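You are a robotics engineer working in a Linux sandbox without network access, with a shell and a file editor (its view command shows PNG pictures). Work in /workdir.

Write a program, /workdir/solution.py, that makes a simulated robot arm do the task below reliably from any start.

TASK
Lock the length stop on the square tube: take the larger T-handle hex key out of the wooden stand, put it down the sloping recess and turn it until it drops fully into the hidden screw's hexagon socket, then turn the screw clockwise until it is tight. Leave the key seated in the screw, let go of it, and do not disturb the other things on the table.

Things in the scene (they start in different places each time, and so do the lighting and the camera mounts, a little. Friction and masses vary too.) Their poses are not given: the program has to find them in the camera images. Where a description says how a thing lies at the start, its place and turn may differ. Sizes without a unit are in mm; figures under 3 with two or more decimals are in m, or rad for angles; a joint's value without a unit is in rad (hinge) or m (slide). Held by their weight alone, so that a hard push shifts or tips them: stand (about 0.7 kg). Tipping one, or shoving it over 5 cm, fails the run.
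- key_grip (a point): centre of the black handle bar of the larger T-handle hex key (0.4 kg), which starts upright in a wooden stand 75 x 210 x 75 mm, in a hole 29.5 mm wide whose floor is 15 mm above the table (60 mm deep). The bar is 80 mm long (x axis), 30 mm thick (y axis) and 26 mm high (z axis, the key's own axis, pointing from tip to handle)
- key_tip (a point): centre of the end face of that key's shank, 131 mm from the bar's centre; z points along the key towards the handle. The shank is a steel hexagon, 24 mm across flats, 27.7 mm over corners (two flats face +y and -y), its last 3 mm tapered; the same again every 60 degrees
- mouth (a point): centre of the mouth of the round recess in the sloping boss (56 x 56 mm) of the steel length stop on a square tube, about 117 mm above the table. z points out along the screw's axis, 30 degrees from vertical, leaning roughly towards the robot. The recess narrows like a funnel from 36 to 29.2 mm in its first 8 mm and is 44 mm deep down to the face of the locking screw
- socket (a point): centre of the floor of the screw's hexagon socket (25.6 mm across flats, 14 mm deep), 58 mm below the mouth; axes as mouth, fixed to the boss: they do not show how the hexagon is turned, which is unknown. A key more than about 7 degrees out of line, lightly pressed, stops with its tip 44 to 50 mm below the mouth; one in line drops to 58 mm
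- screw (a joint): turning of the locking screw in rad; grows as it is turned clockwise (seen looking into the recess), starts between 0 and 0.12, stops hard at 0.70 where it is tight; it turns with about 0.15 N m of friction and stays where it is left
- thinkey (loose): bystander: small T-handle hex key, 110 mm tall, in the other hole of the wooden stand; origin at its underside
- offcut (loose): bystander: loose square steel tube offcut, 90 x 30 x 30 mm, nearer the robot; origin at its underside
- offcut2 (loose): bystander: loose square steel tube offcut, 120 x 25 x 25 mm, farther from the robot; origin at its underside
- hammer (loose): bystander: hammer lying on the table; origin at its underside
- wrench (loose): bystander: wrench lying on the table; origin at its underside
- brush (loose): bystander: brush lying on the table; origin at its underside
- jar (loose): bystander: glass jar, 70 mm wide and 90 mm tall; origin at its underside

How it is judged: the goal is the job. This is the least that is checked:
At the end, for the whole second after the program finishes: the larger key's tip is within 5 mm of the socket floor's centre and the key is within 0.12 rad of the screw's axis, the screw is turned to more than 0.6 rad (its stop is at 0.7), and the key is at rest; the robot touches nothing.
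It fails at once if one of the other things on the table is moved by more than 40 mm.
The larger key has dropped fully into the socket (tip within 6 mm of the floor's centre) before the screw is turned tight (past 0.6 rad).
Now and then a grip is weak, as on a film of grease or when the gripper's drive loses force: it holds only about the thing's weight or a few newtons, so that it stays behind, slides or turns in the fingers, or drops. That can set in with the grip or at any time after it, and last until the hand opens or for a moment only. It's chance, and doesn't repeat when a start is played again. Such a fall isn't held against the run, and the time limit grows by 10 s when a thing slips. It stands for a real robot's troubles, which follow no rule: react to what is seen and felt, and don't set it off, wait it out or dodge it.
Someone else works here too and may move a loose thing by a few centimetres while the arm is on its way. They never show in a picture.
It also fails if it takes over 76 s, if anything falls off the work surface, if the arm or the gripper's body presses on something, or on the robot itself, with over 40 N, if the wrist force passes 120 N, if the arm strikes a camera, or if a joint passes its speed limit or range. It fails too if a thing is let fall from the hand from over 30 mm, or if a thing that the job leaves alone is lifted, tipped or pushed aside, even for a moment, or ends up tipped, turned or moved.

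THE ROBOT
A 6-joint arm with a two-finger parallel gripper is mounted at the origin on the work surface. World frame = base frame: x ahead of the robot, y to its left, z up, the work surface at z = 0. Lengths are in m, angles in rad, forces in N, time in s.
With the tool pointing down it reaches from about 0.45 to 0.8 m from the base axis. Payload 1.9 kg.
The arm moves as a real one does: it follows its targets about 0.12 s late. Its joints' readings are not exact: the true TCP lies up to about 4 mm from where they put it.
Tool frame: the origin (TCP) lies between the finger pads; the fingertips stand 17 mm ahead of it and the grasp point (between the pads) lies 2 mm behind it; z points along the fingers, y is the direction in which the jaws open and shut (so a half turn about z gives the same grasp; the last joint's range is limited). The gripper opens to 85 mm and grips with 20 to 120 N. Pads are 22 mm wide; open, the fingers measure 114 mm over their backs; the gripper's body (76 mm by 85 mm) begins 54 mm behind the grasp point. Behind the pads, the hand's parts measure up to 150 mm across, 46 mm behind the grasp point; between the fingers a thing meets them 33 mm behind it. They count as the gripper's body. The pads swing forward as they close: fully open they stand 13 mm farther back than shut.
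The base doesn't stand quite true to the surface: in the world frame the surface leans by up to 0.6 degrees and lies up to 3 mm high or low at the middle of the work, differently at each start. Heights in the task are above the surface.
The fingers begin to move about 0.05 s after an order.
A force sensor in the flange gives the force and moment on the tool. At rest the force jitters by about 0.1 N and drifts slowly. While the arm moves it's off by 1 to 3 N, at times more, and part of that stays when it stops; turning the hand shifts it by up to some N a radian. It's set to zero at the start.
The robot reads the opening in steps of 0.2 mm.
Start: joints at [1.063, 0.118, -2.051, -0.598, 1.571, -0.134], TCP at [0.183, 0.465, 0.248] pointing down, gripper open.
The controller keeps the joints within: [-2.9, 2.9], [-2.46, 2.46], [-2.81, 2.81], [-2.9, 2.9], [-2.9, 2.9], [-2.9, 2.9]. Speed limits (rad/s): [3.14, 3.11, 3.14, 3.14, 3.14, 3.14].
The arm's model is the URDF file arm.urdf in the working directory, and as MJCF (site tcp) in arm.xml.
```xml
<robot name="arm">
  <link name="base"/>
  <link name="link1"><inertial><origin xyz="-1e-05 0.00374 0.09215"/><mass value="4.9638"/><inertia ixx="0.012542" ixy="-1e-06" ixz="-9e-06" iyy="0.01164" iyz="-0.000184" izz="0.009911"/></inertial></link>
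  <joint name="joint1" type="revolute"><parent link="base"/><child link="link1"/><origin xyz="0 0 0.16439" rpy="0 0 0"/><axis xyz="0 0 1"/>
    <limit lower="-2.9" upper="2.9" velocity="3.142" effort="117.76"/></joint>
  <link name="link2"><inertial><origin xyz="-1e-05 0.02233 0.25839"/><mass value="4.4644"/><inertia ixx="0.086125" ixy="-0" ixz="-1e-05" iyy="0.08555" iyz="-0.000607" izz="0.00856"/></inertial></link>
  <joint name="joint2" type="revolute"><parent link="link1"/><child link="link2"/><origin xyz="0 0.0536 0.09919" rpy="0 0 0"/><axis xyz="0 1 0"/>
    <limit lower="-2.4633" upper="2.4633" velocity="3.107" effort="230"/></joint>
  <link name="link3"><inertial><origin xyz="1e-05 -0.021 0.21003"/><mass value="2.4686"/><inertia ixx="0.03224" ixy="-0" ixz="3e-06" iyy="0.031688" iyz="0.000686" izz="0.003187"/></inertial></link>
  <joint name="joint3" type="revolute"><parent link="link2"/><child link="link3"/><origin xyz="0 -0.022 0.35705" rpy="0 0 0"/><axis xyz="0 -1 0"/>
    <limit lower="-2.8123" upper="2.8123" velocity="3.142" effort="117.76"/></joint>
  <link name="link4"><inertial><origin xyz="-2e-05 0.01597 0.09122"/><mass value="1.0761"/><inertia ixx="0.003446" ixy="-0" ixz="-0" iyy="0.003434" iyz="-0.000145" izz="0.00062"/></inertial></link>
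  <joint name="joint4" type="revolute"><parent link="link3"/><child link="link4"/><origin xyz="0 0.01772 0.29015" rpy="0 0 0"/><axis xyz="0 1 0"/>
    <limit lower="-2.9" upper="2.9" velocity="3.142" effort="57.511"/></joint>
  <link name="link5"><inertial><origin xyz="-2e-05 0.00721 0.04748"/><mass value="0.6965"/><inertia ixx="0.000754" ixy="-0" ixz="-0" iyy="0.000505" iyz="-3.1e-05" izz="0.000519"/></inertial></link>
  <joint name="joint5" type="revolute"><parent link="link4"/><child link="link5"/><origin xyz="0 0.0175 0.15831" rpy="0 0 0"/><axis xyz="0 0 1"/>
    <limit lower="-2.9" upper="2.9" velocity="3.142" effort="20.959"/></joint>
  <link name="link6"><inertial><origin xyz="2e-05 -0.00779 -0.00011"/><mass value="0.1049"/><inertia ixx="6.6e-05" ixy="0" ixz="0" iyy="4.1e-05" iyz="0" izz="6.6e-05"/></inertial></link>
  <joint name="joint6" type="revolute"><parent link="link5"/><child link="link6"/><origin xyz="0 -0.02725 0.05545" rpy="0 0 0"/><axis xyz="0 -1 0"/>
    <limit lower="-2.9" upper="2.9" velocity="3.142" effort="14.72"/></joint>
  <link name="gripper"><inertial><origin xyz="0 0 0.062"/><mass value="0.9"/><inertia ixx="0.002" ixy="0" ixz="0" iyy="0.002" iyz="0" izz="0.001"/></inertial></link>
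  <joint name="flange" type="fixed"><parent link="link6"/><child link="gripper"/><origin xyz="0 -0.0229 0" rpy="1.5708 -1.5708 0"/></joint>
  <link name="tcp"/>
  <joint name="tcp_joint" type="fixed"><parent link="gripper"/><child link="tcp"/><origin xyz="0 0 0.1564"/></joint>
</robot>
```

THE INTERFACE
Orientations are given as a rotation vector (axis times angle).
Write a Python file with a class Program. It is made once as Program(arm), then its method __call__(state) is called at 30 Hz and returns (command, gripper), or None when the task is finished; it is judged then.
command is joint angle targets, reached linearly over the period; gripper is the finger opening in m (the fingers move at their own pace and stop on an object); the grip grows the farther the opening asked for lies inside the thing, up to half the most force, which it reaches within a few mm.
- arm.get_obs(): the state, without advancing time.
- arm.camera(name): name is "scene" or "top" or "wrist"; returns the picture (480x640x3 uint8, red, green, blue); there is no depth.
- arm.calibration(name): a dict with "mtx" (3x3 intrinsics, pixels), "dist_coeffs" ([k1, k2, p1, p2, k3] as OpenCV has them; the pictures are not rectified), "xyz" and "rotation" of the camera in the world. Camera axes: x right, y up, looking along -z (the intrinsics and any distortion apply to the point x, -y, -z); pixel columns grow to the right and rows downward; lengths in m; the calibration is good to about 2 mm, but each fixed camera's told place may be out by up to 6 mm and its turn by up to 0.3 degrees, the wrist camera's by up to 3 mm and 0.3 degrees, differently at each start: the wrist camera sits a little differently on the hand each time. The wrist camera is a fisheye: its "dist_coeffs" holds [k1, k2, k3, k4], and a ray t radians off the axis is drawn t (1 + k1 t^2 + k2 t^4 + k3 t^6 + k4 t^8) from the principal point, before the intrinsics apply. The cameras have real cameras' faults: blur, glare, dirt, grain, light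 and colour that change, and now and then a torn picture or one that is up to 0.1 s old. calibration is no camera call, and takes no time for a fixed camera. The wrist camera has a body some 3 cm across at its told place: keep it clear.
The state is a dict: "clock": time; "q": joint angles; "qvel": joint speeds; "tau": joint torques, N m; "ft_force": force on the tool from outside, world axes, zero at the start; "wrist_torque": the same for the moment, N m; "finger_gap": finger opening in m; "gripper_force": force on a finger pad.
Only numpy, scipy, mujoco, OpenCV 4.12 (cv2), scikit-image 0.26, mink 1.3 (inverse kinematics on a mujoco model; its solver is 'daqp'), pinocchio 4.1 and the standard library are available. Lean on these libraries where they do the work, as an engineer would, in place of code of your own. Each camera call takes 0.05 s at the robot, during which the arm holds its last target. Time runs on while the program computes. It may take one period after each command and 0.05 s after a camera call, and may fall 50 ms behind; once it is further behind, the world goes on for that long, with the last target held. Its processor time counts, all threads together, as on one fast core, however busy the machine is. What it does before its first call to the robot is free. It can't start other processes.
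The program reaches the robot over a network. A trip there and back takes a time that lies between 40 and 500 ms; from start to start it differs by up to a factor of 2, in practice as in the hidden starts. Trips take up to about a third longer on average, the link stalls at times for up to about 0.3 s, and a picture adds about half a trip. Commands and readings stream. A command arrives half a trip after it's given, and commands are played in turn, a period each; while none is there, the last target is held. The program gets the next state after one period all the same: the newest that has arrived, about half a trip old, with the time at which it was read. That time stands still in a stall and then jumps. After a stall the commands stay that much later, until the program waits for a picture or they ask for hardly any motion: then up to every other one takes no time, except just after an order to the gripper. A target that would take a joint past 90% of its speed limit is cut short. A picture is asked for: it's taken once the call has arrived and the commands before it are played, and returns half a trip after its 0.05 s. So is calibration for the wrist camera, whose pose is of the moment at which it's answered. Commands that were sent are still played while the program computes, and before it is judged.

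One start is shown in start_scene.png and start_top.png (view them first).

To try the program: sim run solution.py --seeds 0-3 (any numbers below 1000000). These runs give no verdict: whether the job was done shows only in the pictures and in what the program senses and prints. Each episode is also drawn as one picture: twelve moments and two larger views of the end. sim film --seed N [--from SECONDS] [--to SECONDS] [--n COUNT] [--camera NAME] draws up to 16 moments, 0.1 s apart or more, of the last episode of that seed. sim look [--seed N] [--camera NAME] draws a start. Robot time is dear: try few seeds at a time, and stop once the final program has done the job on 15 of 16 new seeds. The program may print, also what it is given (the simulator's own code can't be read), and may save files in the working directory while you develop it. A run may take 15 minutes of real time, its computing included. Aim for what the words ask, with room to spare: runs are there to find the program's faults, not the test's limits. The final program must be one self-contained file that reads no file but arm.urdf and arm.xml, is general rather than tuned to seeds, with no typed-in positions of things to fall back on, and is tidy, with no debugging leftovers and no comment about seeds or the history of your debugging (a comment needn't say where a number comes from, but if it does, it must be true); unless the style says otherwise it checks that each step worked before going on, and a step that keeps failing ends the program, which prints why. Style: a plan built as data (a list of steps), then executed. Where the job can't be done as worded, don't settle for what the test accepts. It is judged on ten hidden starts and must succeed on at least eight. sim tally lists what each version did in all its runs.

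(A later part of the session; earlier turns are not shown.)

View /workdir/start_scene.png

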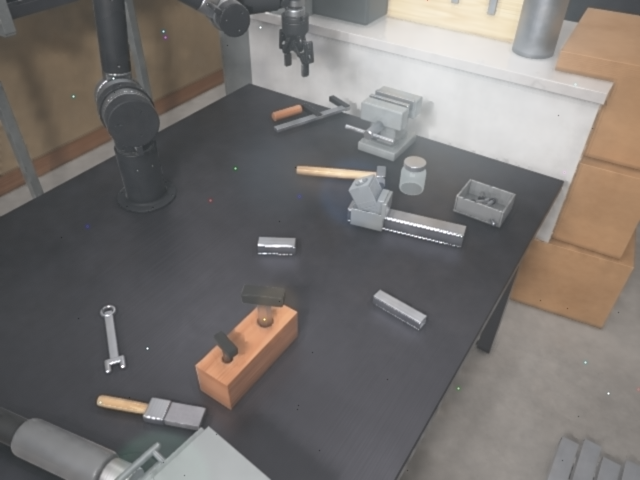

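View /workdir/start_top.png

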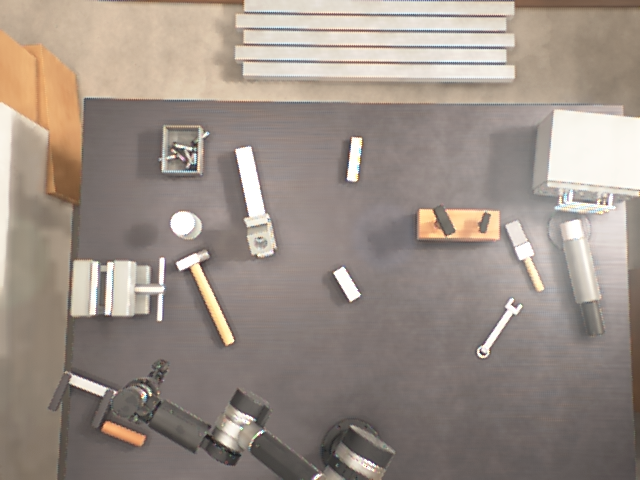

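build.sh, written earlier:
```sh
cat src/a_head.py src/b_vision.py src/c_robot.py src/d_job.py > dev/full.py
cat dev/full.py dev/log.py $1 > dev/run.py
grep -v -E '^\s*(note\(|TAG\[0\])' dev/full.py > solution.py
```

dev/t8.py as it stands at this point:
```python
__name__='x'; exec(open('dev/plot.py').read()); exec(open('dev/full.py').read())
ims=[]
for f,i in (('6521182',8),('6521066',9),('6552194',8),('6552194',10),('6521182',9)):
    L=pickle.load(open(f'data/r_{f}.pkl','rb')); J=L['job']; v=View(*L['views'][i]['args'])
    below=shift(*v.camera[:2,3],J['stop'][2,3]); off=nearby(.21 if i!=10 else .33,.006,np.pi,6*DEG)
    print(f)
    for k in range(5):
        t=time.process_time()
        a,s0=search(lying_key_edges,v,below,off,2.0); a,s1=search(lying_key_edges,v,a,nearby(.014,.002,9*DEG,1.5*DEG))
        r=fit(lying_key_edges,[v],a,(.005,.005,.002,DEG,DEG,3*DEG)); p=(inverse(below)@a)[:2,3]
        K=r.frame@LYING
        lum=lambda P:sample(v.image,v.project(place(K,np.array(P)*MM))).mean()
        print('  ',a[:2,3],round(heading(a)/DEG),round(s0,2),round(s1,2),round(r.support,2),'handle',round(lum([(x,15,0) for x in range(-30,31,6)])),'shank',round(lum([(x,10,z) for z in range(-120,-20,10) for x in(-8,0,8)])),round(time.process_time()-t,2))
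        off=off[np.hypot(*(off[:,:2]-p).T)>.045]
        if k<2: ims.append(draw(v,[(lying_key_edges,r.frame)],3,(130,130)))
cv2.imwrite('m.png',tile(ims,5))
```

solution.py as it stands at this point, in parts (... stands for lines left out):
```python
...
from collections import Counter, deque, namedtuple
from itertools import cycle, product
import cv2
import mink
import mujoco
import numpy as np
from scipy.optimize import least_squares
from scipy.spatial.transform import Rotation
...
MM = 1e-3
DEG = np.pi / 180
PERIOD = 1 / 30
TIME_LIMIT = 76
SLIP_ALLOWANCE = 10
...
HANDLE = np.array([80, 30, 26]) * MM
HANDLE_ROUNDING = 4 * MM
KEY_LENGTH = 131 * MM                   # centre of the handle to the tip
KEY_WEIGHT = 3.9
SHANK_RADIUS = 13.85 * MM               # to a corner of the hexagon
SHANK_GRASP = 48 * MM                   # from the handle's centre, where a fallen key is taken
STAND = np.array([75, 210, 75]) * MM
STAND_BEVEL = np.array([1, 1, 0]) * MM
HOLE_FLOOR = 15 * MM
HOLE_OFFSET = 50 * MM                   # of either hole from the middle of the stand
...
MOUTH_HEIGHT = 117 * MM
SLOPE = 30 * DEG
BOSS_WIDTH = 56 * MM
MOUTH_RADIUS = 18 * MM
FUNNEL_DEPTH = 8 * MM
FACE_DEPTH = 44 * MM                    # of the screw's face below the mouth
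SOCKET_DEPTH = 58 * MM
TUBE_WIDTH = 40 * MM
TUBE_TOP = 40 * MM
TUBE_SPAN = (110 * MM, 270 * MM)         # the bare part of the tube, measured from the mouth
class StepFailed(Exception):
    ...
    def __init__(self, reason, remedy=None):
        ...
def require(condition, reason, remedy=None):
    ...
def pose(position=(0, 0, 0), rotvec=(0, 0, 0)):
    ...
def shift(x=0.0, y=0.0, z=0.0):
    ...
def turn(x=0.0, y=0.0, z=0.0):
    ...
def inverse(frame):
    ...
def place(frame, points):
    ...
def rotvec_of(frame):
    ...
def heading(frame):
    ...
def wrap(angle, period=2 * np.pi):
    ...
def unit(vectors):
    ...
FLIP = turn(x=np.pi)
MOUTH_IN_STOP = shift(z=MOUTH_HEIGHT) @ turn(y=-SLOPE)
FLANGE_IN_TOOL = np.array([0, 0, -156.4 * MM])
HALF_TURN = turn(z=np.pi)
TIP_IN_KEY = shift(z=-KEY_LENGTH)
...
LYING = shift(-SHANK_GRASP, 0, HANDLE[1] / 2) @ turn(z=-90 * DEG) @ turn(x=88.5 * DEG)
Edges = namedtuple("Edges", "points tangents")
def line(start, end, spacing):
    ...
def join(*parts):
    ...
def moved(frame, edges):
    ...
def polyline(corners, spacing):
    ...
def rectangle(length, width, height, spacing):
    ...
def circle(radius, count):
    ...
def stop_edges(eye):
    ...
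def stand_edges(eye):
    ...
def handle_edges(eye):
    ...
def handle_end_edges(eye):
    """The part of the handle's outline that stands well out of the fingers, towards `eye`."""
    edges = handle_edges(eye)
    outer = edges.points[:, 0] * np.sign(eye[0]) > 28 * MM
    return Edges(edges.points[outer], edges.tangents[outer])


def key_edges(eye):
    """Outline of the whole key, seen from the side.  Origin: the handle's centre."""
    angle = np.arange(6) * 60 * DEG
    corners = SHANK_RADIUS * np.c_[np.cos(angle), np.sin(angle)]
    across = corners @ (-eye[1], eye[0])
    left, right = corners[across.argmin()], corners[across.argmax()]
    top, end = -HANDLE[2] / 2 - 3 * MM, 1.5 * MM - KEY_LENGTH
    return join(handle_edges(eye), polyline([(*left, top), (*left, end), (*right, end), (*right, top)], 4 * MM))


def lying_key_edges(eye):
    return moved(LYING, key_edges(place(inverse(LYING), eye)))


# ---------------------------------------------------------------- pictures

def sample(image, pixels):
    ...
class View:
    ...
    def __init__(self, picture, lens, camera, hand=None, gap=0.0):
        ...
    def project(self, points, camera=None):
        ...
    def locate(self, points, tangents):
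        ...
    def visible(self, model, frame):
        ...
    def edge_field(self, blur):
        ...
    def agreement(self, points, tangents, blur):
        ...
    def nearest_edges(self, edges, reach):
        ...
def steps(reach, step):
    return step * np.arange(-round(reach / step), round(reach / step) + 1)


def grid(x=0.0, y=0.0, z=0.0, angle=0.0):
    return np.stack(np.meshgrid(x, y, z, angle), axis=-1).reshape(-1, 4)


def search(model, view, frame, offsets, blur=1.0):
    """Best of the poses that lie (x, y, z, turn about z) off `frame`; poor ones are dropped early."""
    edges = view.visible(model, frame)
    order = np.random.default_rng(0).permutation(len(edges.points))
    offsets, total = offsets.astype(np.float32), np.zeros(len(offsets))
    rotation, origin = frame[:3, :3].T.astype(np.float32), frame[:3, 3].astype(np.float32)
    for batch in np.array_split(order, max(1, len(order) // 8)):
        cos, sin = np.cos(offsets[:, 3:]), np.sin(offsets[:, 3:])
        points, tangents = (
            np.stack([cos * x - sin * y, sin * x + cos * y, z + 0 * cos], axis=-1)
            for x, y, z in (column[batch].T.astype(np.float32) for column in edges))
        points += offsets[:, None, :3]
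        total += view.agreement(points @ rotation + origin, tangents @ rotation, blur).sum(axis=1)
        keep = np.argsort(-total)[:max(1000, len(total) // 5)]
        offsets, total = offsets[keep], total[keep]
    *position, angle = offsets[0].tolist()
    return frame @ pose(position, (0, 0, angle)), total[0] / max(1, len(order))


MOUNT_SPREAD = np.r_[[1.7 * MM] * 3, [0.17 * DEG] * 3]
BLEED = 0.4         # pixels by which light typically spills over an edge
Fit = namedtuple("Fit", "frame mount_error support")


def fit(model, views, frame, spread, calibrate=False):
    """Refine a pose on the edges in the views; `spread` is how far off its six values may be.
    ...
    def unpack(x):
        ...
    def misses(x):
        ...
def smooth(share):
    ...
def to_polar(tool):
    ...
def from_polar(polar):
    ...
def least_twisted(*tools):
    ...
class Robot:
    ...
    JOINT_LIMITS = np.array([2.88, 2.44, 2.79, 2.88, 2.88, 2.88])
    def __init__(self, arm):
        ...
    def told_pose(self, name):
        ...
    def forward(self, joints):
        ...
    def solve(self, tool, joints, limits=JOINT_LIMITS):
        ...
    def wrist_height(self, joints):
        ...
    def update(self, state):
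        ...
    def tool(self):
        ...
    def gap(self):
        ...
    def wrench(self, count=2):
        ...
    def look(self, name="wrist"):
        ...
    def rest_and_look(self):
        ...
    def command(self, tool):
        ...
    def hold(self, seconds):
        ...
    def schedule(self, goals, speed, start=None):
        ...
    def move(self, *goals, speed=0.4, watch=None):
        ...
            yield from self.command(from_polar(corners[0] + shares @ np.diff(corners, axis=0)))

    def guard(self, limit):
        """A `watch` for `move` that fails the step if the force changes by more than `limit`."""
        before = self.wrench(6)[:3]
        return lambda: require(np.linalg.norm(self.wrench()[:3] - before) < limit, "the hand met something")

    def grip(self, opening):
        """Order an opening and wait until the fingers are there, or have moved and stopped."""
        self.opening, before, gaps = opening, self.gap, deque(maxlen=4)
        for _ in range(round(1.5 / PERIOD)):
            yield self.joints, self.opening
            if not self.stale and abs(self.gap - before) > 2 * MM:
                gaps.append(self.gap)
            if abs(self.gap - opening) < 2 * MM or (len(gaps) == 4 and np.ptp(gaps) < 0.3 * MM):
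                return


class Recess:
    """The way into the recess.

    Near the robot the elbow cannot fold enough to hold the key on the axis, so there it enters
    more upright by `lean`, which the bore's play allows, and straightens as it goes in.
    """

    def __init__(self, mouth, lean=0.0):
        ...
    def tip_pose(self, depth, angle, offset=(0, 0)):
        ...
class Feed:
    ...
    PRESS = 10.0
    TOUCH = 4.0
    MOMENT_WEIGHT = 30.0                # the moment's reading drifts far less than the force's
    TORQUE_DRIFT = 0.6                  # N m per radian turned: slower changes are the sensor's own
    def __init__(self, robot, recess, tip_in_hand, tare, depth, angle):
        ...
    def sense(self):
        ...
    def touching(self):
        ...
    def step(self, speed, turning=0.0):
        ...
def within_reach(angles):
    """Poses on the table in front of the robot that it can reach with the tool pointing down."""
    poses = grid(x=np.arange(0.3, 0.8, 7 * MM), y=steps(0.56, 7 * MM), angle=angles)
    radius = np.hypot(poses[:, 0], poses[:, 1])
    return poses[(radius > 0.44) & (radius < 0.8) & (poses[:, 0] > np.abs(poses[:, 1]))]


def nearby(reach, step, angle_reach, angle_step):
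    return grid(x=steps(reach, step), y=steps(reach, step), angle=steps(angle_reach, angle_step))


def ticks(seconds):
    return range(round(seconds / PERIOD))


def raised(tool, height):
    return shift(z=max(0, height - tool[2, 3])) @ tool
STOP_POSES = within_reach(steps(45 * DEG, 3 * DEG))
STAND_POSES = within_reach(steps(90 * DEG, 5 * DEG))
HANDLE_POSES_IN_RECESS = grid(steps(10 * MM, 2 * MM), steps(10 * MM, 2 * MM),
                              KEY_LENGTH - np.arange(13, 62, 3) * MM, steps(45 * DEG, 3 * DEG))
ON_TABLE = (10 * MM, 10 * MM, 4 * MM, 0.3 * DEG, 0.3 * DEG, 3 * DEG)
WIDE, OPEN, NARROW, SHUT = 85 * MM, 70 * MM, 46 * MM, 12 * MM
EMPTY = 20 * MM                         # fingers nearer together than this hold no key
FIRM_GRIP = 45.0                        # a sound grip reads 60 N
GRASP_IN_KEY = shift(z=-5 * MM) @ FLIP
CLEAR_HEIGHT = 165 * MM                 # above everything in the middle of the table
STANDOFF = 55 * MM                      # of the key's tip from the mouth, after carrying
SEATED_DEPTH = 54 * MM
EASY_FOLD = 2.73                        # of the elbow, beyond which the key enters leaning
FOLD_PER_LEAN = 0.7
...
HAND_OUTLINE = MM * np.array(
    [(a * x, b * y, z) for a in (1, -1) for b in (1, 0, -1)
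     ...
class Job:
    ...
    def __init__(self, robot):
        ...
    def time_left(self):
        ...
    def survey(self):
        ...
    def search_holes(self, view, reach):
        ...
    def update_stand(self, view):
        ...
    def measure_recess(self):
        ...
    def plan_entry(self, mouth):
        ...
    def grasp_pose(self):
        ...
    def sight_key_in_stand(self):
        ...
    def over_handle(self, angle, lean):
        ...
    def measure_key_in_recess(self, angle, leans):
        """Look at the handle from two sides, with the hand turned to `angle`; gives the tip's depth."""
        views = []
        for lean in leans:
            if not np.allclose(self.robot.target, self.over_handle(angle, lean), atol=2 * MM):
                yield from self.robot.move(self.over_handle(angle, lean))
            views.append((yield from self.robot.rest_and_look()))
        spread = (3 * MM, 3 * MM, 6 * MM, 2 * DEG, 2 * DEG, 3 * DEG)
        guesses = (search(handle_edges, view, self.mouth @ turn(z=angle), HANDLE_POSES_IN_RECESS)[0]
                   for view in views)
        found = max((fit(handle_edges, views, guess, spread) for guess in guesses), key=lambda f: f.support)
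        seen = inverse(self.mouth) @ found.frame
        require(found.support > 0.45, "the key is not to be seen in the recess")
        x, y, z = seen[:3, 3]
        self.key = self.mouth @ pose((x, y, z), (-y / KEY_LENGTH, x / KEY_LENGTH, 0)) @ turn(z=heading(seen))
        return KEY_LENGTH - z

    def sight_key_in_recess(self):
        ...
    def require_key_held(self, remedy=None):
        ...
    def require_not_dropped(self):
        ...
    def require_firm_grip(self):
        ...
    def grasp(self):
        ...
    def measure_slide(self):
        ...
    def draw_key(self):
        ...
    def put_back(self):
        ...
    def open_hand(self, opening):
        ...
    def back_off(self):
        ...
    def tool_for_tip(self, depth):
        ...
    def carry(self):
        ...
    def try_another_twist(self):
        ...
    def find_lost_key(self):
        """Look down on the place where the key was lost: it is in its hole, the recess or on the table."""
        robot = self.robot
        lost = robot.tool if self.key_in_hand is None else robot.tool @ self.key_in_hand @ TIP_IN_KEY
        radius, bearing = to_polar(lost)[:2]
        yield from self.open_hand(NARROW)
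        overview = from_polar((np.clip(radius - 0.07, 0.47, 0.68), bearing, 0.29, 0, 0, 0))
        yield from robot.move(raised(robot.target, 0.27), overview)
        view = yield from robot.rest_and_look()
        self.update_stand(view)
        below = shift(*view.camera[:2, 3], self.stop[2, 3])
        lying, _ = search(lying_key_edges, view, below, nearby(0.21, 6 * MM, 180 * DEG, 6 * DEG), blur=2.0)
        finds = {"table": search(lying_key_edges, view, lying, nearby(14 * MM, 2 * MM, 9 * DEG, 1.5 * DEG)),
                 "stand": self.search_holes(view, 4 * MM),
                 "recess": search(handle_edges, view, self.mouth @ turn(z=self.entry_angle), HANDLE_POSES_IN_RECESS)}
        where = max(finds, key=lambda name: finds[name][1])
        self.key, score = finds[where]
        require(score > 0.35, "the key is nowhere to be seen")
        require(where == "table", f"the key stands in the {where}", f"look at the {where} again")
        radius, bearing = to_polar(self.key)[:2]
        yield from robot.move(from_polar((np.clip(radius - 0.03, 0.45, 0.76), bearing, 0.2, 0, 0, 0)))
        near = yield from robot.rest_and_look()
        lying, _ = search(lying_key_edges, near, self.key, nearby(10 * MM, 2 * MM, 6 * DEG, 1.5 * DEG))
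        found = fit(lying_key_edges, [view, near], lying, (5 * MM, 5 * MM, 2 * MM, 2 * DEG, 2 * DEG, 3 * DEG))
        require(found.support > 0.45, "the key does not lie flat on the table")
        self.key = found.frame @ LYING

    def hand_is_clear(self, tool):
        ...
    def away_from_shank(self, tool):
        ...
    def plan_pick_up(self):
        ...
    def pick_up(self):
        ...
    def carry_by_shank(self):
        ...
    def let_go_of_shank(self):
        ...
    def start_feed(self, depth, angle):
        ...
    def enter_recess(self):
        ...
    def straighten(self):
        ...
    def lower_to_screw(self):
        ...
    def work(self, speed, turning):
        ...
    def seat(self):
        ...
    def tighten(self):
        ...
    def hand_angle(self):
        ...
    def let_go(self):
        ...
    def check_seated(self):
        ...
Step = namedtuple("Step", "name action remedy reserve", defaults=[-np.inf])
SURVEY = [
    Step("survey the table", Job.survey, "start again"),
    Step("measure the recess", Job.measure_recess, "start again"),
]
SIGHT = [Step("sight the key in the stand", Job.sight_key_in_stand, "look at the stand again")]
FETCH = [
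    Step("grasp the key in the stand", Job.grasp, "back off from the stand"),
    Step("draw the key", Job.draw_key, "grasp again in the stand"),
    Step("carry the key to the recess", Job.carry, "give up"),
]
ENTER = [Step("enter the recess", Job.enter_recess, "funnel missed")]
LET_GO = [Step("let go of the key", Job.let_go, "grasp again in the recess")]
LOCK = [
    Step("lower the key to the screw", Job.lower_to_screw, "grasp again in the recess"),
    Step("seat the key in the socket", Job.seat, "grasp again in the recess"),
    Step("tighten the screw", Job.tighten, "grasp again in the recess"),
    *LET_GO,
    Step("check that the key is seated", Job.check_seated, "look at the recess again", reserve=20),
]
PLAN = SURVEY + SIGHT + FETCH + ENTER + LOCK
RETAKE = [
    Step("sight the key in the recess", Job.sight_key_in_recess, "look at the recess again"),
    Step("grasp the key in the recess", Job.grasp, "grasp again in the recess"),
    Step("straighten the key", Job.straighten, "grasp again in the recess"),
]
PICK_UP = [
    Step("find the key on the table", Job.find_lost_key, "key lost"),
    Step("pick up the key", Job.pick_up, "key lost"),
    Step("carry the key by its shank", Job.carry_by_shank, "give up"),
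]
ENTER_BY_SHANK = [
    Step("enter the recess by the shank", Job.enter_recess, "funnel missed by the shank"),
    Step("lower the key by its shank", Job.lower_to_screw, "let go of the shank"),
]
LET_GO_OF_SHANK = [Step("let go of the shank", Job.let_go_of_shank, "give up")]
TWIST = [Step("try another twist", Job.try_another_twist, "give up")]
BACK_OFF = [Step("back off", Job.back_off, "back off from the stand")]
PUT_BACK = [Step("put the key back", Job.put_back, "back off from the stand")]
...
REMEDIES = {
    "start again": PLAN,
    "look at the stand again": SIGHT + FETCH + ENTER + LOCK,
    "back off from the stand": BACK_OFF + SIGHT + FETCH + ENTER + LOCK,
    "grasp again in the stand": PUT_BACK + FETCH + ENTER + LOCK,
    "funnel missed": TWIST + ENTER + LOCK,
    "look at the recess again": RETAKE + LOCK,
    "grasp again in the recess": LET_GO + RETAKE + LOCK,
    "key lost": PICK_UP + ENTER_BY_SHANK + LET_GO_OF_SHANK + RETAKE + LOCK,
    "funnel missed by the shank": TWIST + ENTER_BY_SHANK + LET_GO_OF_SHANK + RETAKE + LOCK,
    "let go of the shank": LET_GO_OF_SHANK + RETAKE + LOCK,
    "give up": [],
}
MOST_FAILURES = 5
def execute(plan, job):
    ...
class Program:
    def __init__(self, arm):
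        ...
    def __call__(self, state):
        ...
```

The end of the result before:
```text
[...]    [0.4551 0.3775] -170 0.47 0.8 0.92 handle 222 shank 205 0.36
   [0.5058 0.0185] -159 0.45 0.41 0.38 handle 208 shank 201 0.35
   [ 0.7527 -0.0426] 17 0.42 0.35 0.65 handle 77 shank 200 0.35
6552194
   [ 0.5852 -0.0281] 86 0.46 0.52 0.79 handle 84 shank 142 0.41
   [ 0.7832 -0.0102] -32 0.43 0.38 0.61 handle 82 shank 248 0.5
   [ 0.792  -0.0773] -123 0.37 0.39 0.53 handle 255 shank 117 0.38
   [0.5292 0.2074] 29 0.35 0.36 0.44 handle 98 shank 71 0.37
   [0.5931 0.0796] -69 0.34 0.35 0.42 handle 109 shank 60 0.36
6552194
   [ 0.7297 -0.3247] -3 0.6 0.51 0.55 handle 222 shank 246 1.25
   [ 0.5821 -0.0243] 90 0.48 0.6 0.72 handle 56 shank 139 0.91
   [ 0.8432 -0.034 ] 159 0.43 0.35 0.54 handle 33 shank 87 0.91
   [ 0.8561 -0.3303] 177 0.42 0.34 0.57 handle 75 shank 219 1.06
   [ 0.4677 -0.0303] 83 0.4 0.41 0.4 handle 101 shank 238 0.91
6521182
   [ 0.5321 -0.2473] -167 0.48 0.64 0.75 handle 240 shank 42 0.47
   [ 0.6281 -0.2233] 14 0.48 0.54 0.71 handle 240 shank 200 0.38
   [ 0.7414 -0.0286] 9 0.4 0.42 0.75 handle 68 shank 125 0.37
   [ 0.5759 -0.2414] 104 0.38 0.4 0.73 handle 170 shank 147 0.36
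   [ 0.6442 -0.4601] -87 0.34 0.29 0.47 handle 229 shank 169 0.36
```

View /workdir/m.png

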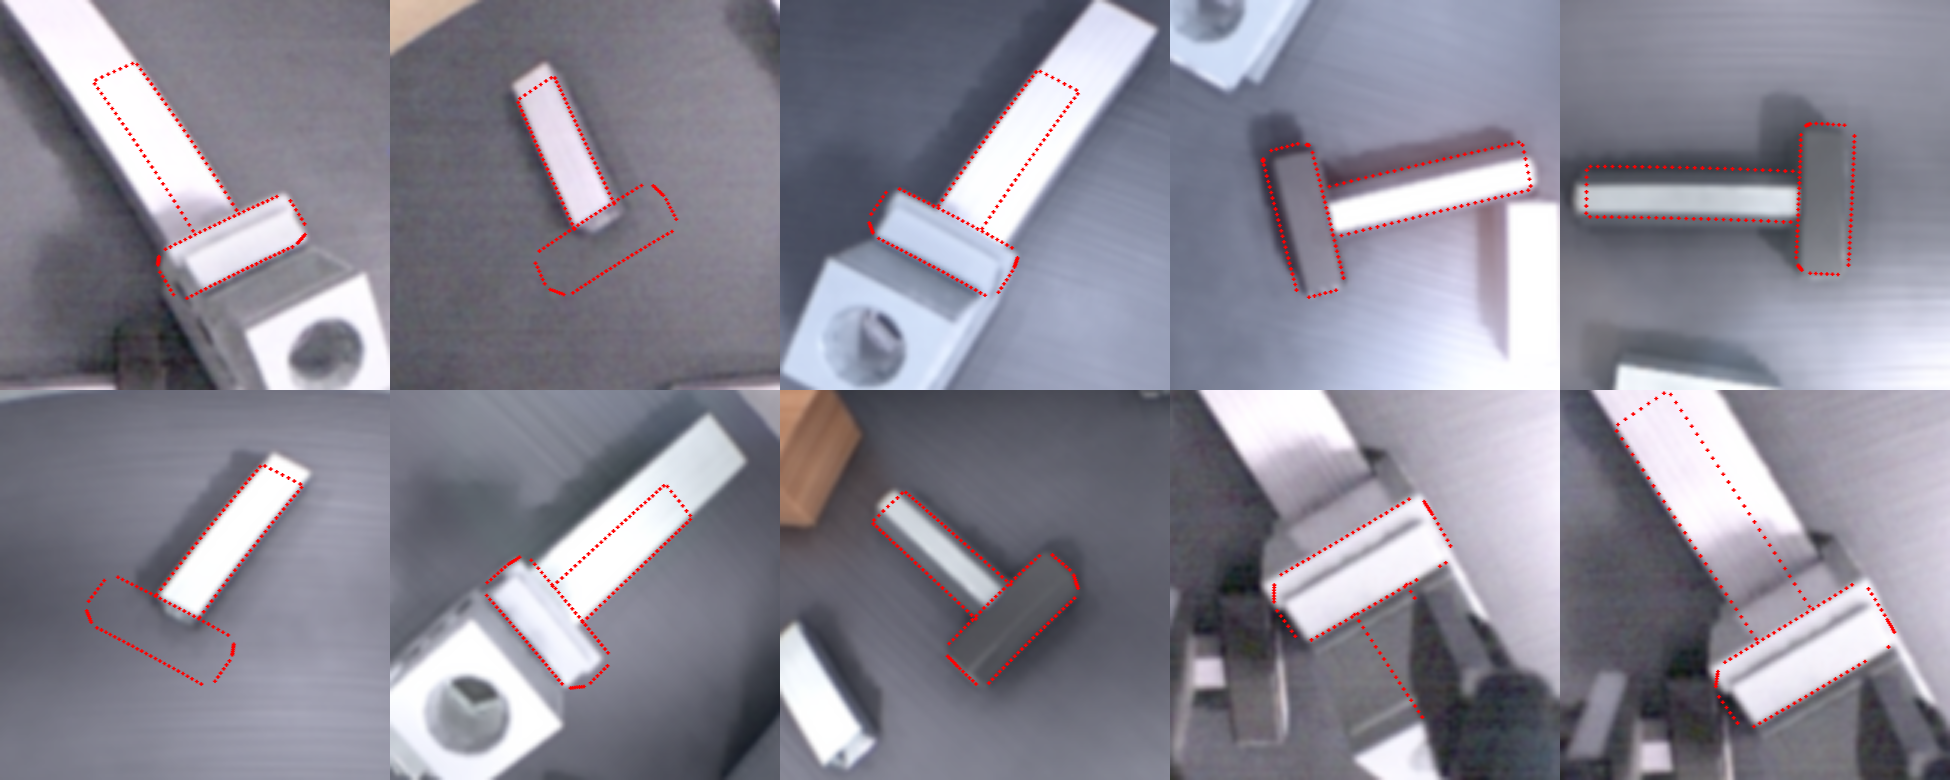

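```bash
cd /workdir; python - <<'E'
exec(open('dev/ed.py').read())
between(B,"def key_edges(eye):","def lying_key_edges",'''def key_edges(eye):
    """The handle's outline and the shank's flat that faces +y.  Origin: the handle's centre."""
    half, height = SHANK_RADIUS / 2, SHANK_RADIUS * np.cos(30 * DEG)
    top, end = -HANDLE[2] / 2 - 3 * MM, MM - KEY_LENGTH
    flat = [(-half, height, top), (-half, height, end), (half, height, end), (half, height, top)]
    return join(handle_edges(eye), polyline(flat, 3 * MM))


''')
sub(B,'''MOUNT_SPREAD =''','''def search_lying_key(view, table_height):
    """The likeliest pose of a key on the table below the camera: a black bar across a bright shank."""
    below = shift(*view.camera[:2, 3], table_height)
    offsets = nearby(0.24, 4 * MM, 180 * DEG, 4 * DEG).astype(np.float32)
    brightness = cv2.GaussianBlur(view.image.mean(axis=2), (0, 0), 1)[..., None]

    def at(x, y):
        cos, sin = np.cos(offsets[:, 3]), np.sin(offsets[:, 3])
        points = offsets[:, :3] + np.c_[cos * x - sin * y, sin * x + cos * y, 0 * cos + 27 * MM]
        return sample(brightness, view.project(points + below[:3, 3].astype(np.float32)))[:, 0]

    for along, across in ((-20 * MM, 0), (20 * MM, 28 * MM), (60 * MM, -28 * MM)):
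        offsets = offsets[at(along, 0) >= 1.2 * at(-SHANK_GRASP, across)]
    rough, _ = search(lying_key_edges, view, below, offsets, blur=1.3)
    return search(lying_key_edges, view, rough, nearby(10 * MM, 1.5 * MM, 6 * DEG, 1.5 * DEG))


MOUNT_SPREAD =''')
s=open(D).read(); i=s.index("def nearby("); j=s.index("def ticks("); near=s[i:j]; open(D,'w').write(s[:i]+s[j:])
sub(B,"def search(model",near+"def search(model")
between(C,"    def grip(self, opening):","class Recess",'''    def grip(self, opening):
        """Order an opening and wait until the fingers are there, or have closed on something."""
        self.opening, closing, pressing = opening, opening < self.gap, 0
        for _ in range(round(1.6 / PERIOD)):
            yield self.joints, self.opening
            pressing += closing and not self.stale and self.state["gripper_force"] > 2
            if abs(self.gap - opening) < 2 * MM or pressing == 4:
                return


''')
E
sh build.sh; cat > dev/t8.py <<'E'
__name__='x'; exec(open('dev/plot.py').read()); exec(open('dev/full.py').read())
ims=[]
for f,i in (('6521182',8),('6521066',9),('6552194',8),('6521182',9),('6521066',10),('6552194',9),('6552194',10),('6552194',3),('6521066',3),('6521182',3)):
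    L=pickle.load(open(f'data/r_{f}.pkl','rb')); J=L['job']; v=View(*L['views'][i]['args'])
    t=time.process_time(); a,s=search_lying_key(v,J['stop'][2,3]); t=time.process_time()-t
    r=fit(lying_key_edges,[v],a,(.005,.005,.002,DEG,DEG,3*DEG))
    print(f,i,r.frame[:3,3],round(heading(a)/DEG),round(s,2),round(r.support,2),round(t,2))
    ims.append(draw(v,[(lying_key_edges,r.frame)],3,(130,130)))
cv2.imwrite('m.png',tile(ims,5))
E
python dev/t8.py
```

View /workdir/m.png

```text
6521182 8 [ 0.5643 -0.1265 -0.0009] 76 0.68 0.86 0.87
6521066 9 [0.5224 0.0888 0.0021] -60 0.78 0.64 0.83
6552194 8 [ 0.5828 -0.0278  0.0022] 88 0.65 0.77 0.86
6521182 9 [ 0.9301 -0.0072  0.0001] 87 0.42 0.67 0.88
6521066 10 [ 0.7504 -0.0372  0.001 ] 12 0.52 0.28 0.86
6552194 9 [ 0.5817 -0.0242  0.0004] 88 0.67 0.85 0.9
6552194 10 [ 0.582  -0.0236  0.0008] 90 0.72 0.92 0.87
6552194 3 [0.5245 0.1554 0.0029] 124 0.59 0.68 0.87
6521066 3 [ 0.7533 -0.0446  0.0009] 12 0.41 0.39 0.85
6521182 3 [ 0.4684  0.3714 -0.0003] -151 0.98 0.95 0.77
```

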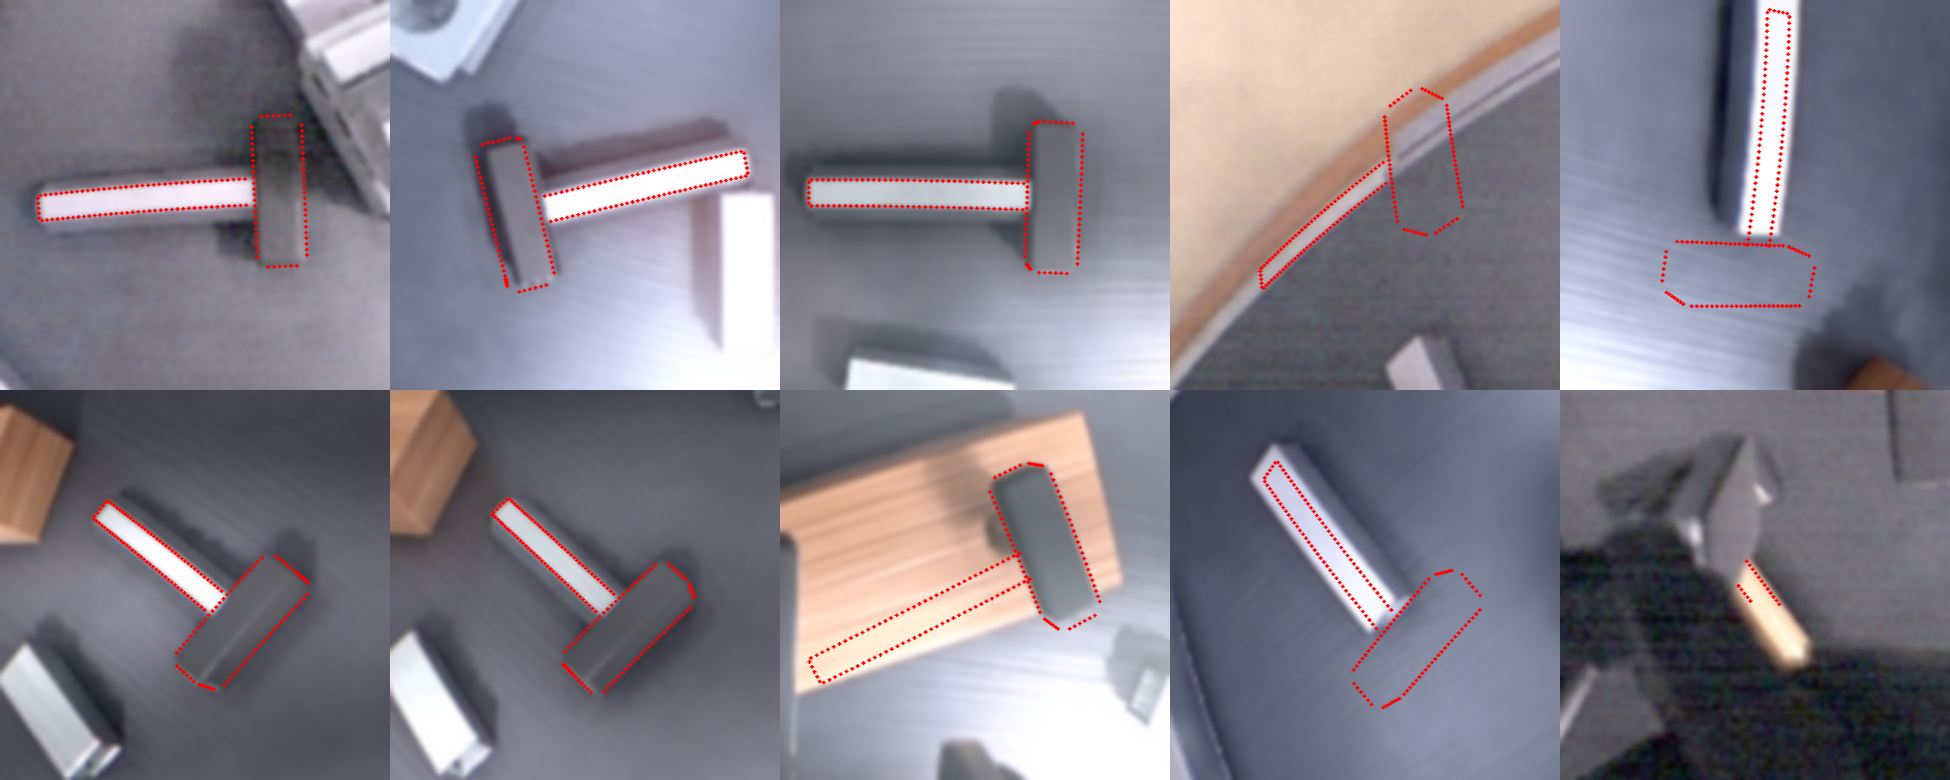

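```bash
cd /workdir; python - <<'E'
exec(open('dev/ed.py').read())
sub(B,'''    return frame @ pose(position, (0, 0, angle)), total[0] / max(1, len(order))''','''    every = model(place(inverse(frame), view.camera[:3, 3])).points
    return frame @ pose(position, (0, 0, angle)), total[0] / len(every)''')
sub(B,"def search_lying_key(view, table_height):","def search_lying_key(view, stand):")
sub(B,"    below = shift(*view.camera[:2, 3], table_height)\n","    below = shift(*view.camera[:2, 3], stand[2, 3])\n")
sub(B,"    brightness = cv2.G","    offsets = offsets[np.any(np.abs(place(inverse(stand) @ below, offsets[:, :3])) > STAND / 2, axis=1)]\n    brightness = cv2.G")
between(D,"        below = shift(*view.camera","        where = max",'''        finds = {"table": search_lying_key(view, self.stand), "stand": self.search_holes(view, 4 * MM)}
        if np.linalg.norm(lost[:2, 3] - self.mouth[:2, 3]) < 70 * MM:
            level = self.mouth @ turn(z=self.entry_angle)
            finds["recess"] = search(handle_edges, view, level, HANDLE_POSES_IN_RECESS)
''')
sub(D,'score > 0.35, "the key is nowhere','score > 0.5, "the key is nowhere')
sub(D,"np.clip(radius - 0.03, 0.45, 0.76)","np.clip(radius - 0.05, 0.45, 0.76)")
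sub(D,'found.support > 0.45, "the key is not to be seen in the recess"','found.support > 0.58, "the key is not to be seen in the recess"')
sub(D,'found.support > 0.45, "the key does not lie flat','found.support > 0.55, "the key does not lie flat')
E
sh build.sh dev/drop.py; sim run dev/run.py --seeds 14-16 | grep -v -E "between|held|survey| key [01]| stand [01]"
```

```text
seed 14: ran (71.61 s, 3.77 s of it while the program computed)
  peaks (forces smoothed over 0.04 s; joint_speed as a share of its limit): {'wrist_N': 17.34, 'joint_speed': 0.65}
  printed:
      6.5 recess 0.95 0.98 [-0.34 -1.45 -0.69] [ 5.4647e+02 -2.4766e+02 -3.4000e-01] 0.0
      14.8 slide 0.67 [0.96 0.96 0.32] 59.6
    forced drop at tick 63 17.2917
    18.1 s: could not carry the key to the recess: the key has slipped out of the fingers.
      20.6 lost table [0.63 0.34] [ 0.57 -0.13 -0.  ] 101.5
      22.5 lying 0.64 0.84 [ 569.56 -129.44   -4.53] [ 0.32  3.34 -0.01]
      22.5 pick 15 0 180
      28.0 shank 25.11 58.22 [-6.63  1.71 13.03  0.62  1.35  0.2 ]
    28.0 s: could not pick up the key: the fingers did not close on the shank.
      31.2 lost table [0.58 0.25] [ 0.57 -0.13 -0.  ] 101.5
      33.0 lying 0.63 0.86 [ 568.61 -129.79   -4.76] [-0.05  2.1   0.  ]
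      33.0 pick 15 0 180
      38.5 shank 25.11 58.14 [-8.37  1.92 14.52  0.68  1.69  0.27]
    38.5 s: could not pick up the key: the fingers did not close on the shank.
      41.7 lost table [0.59 0.25] [ 0.57 -0.13 -0.  ] 101.5
      43.4 lying 0.64 0.87 [ 567.31 -130.13   -5.57] [ 0.26  1.94 -0.  ]
      43.4 pick 15 0 180
      48.9 shank 25.11 58.14 [-8.24  1.69 14.37  0.67  1.64  0.26]
    49.0 s: could not pick up the key: the fingers did not close on the shank.
      52.2 lost table [0.58 0.25] [ 0.57 -0.13 -0.  ] 101.5
      54.0 lying 0.62 0.87 [ 566.08 -130.48   -5.42] [ 0.16  1.63 -0.  ]
      54.0 pick 15 0 180
      59.5 shank 25.11 58.16 [-7.94  1.65 14.45  0.69  1.57  0.26]
    59.6 s: could not pick up the key: the fingers did not close on the shank.
      62.7 lost table [0.58 0.25] [ 0.56 -0.13 -0.  ] 101.5
      64.5 lying 0.65 0.84 [ 565.34 -130.78   -3.96] [-0.76  2.27  0.01]
      64.5 pick 15 0 180
      70.0 shank 25.11 58.14 [-8.67  1.75 14.7   0.69  1.7   0.28]
    70.0 s: could not pick up the key: the fingers did not close on the shank.
    Giving up after 5 attempt(s) to pick up the key.
    log data/r_6706809.pkl
seed 15: ran (23.05 s, 1.76 s of it while the program computed)
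  peaks (forces smoothed over 0.04 s; joint_speed as a share of its limit): {'wrist_N': 5.32, 'joint_speed': 0.54}
  printed:
      5.3 recess 0.93 0.82 [-0.28 -3.34 -1.49] [591.6  196.27   0.88] 0.0
      13.8 slide -0.28 [0.48 0.44 0.2 ] 59.43
    forced drop at tick 61 16.1583
    16.8 s: could not carry the key to the recess: the key has slipped out of the fingers.
      19.3 lost table [0.69 0.45 0.25] [ 0.54  0.17 -0.01] -48.0
      21.2 lying 0.76 0.74 [538.3  172.78 -10.17] [ 0.74  7.77 -0.05]
    21.6 s: could not pick up the key: the hand cannot get at the key where it lies.
    Giving up after 1 attempt(s) to pick up the key.
    log data/r_6669485.pkl
seed 16: ran (69.68 s, 3.88 s of it while the program computed)
  peaks (forces smoothed over 0.04 s; joint_speed as a share of its limit): {'wrist_N': 11.36, 'joint_speed': 0.56}
  printed:
      7.0 recess 0.94 0.98 [ 0.4  -2.01 -0.51] [ 594.41 -305.48    2.86] 0.0
      15.6 slide 0.33 [1.   1.   0.32] 59.43
    forced drop at tick 51 17.8417
    18.6 s: could not carry the key to the recess: the key has slipped out of the fingers.
      20.9 lost table [0.59 0.34] [ 0.59 -0.05  0.  ] 88.0
      22.8 lying 0.67 0.75 [587.02 -48.59   1.33] [-0.45  2.79  0.01]
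      22.8 pick 30 0 0
      28.0 shank 24.92 58.43 [-7.3   6.98 11.04  0.43  0.99  0.26]
    28.0 s: could not pick up the key: the fingers did not close on the shank.
      30.9 lost table [0.51 0.23] [ 0.59 -0.05  0.  ] 84.0
      32.9 lying 0.7 0.77 [586.71 -46.26   1.87] [-0.28  3.71  0.01]
      32.9 pick 30 0 0
      38.1 shank 24.74 58.47 [-6.98  6.94 10.43  0.39  0.97  0.23]
    38.2 s: could not pick up the key: the fingers did not close on the shank.
      41.0 lost table [0.52 0.25] [ 0.59 -0.06  0.  ] 90.0
      42.9 lying 0.73 0.76 [586.69 -47.9    4.25] [-0.88  2.3   0.02]
      42.9 pick 30 0 0
      48.1 shank 24.55 58.53 [-6.34  6.94 10.    0.37  0.86  0.21]
    48.2 s: could not pick up the key: the fingers did not close on the shank.
      50.9 lost table [0.52 0.25] [ 0.59 -0.05  0.  ] 84.0
      52.9 lying 0.69 0.78 [585.93 -48.4    3.52] [ 0.43  2.28 -0.01]
      52.9 pick 30 0 0
      58.0 shank 24.55 58.42 [-7.99  6.9  12.16  0.5   1.13  0.32]
    58.1 s: could not pick up the key: the fingers did not close on the shank.
      60.9 lost table [0.53 0.24] [ 0.59 -0.04  0.  ] 87.0
      62.9 lying 0.7 0.81 [ 5.8595e+02 -4.5870e+01 -2.9000e-01] [-0.51  3.42  0.02]
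      62.9 pick 30 0 0
      68.1 shank 24.92 58.47 [-6.66  7.13  9.75  0.35  0.89  0.2 ]
    68.1 s: could not pick up the key: the fingers did not close on the shank.
    Giving up after 5 attempt(s) to pick up the key.
    log data/r_6705442.pkl
seed 14 drawn, picture: /workdir/pics/film_25_14.png
seed 15 drawn, picture: /workdir/pics/film_25_15.png
seed 16 drawn, picture: /workdir/pics/film_25_16.png
3 run
```

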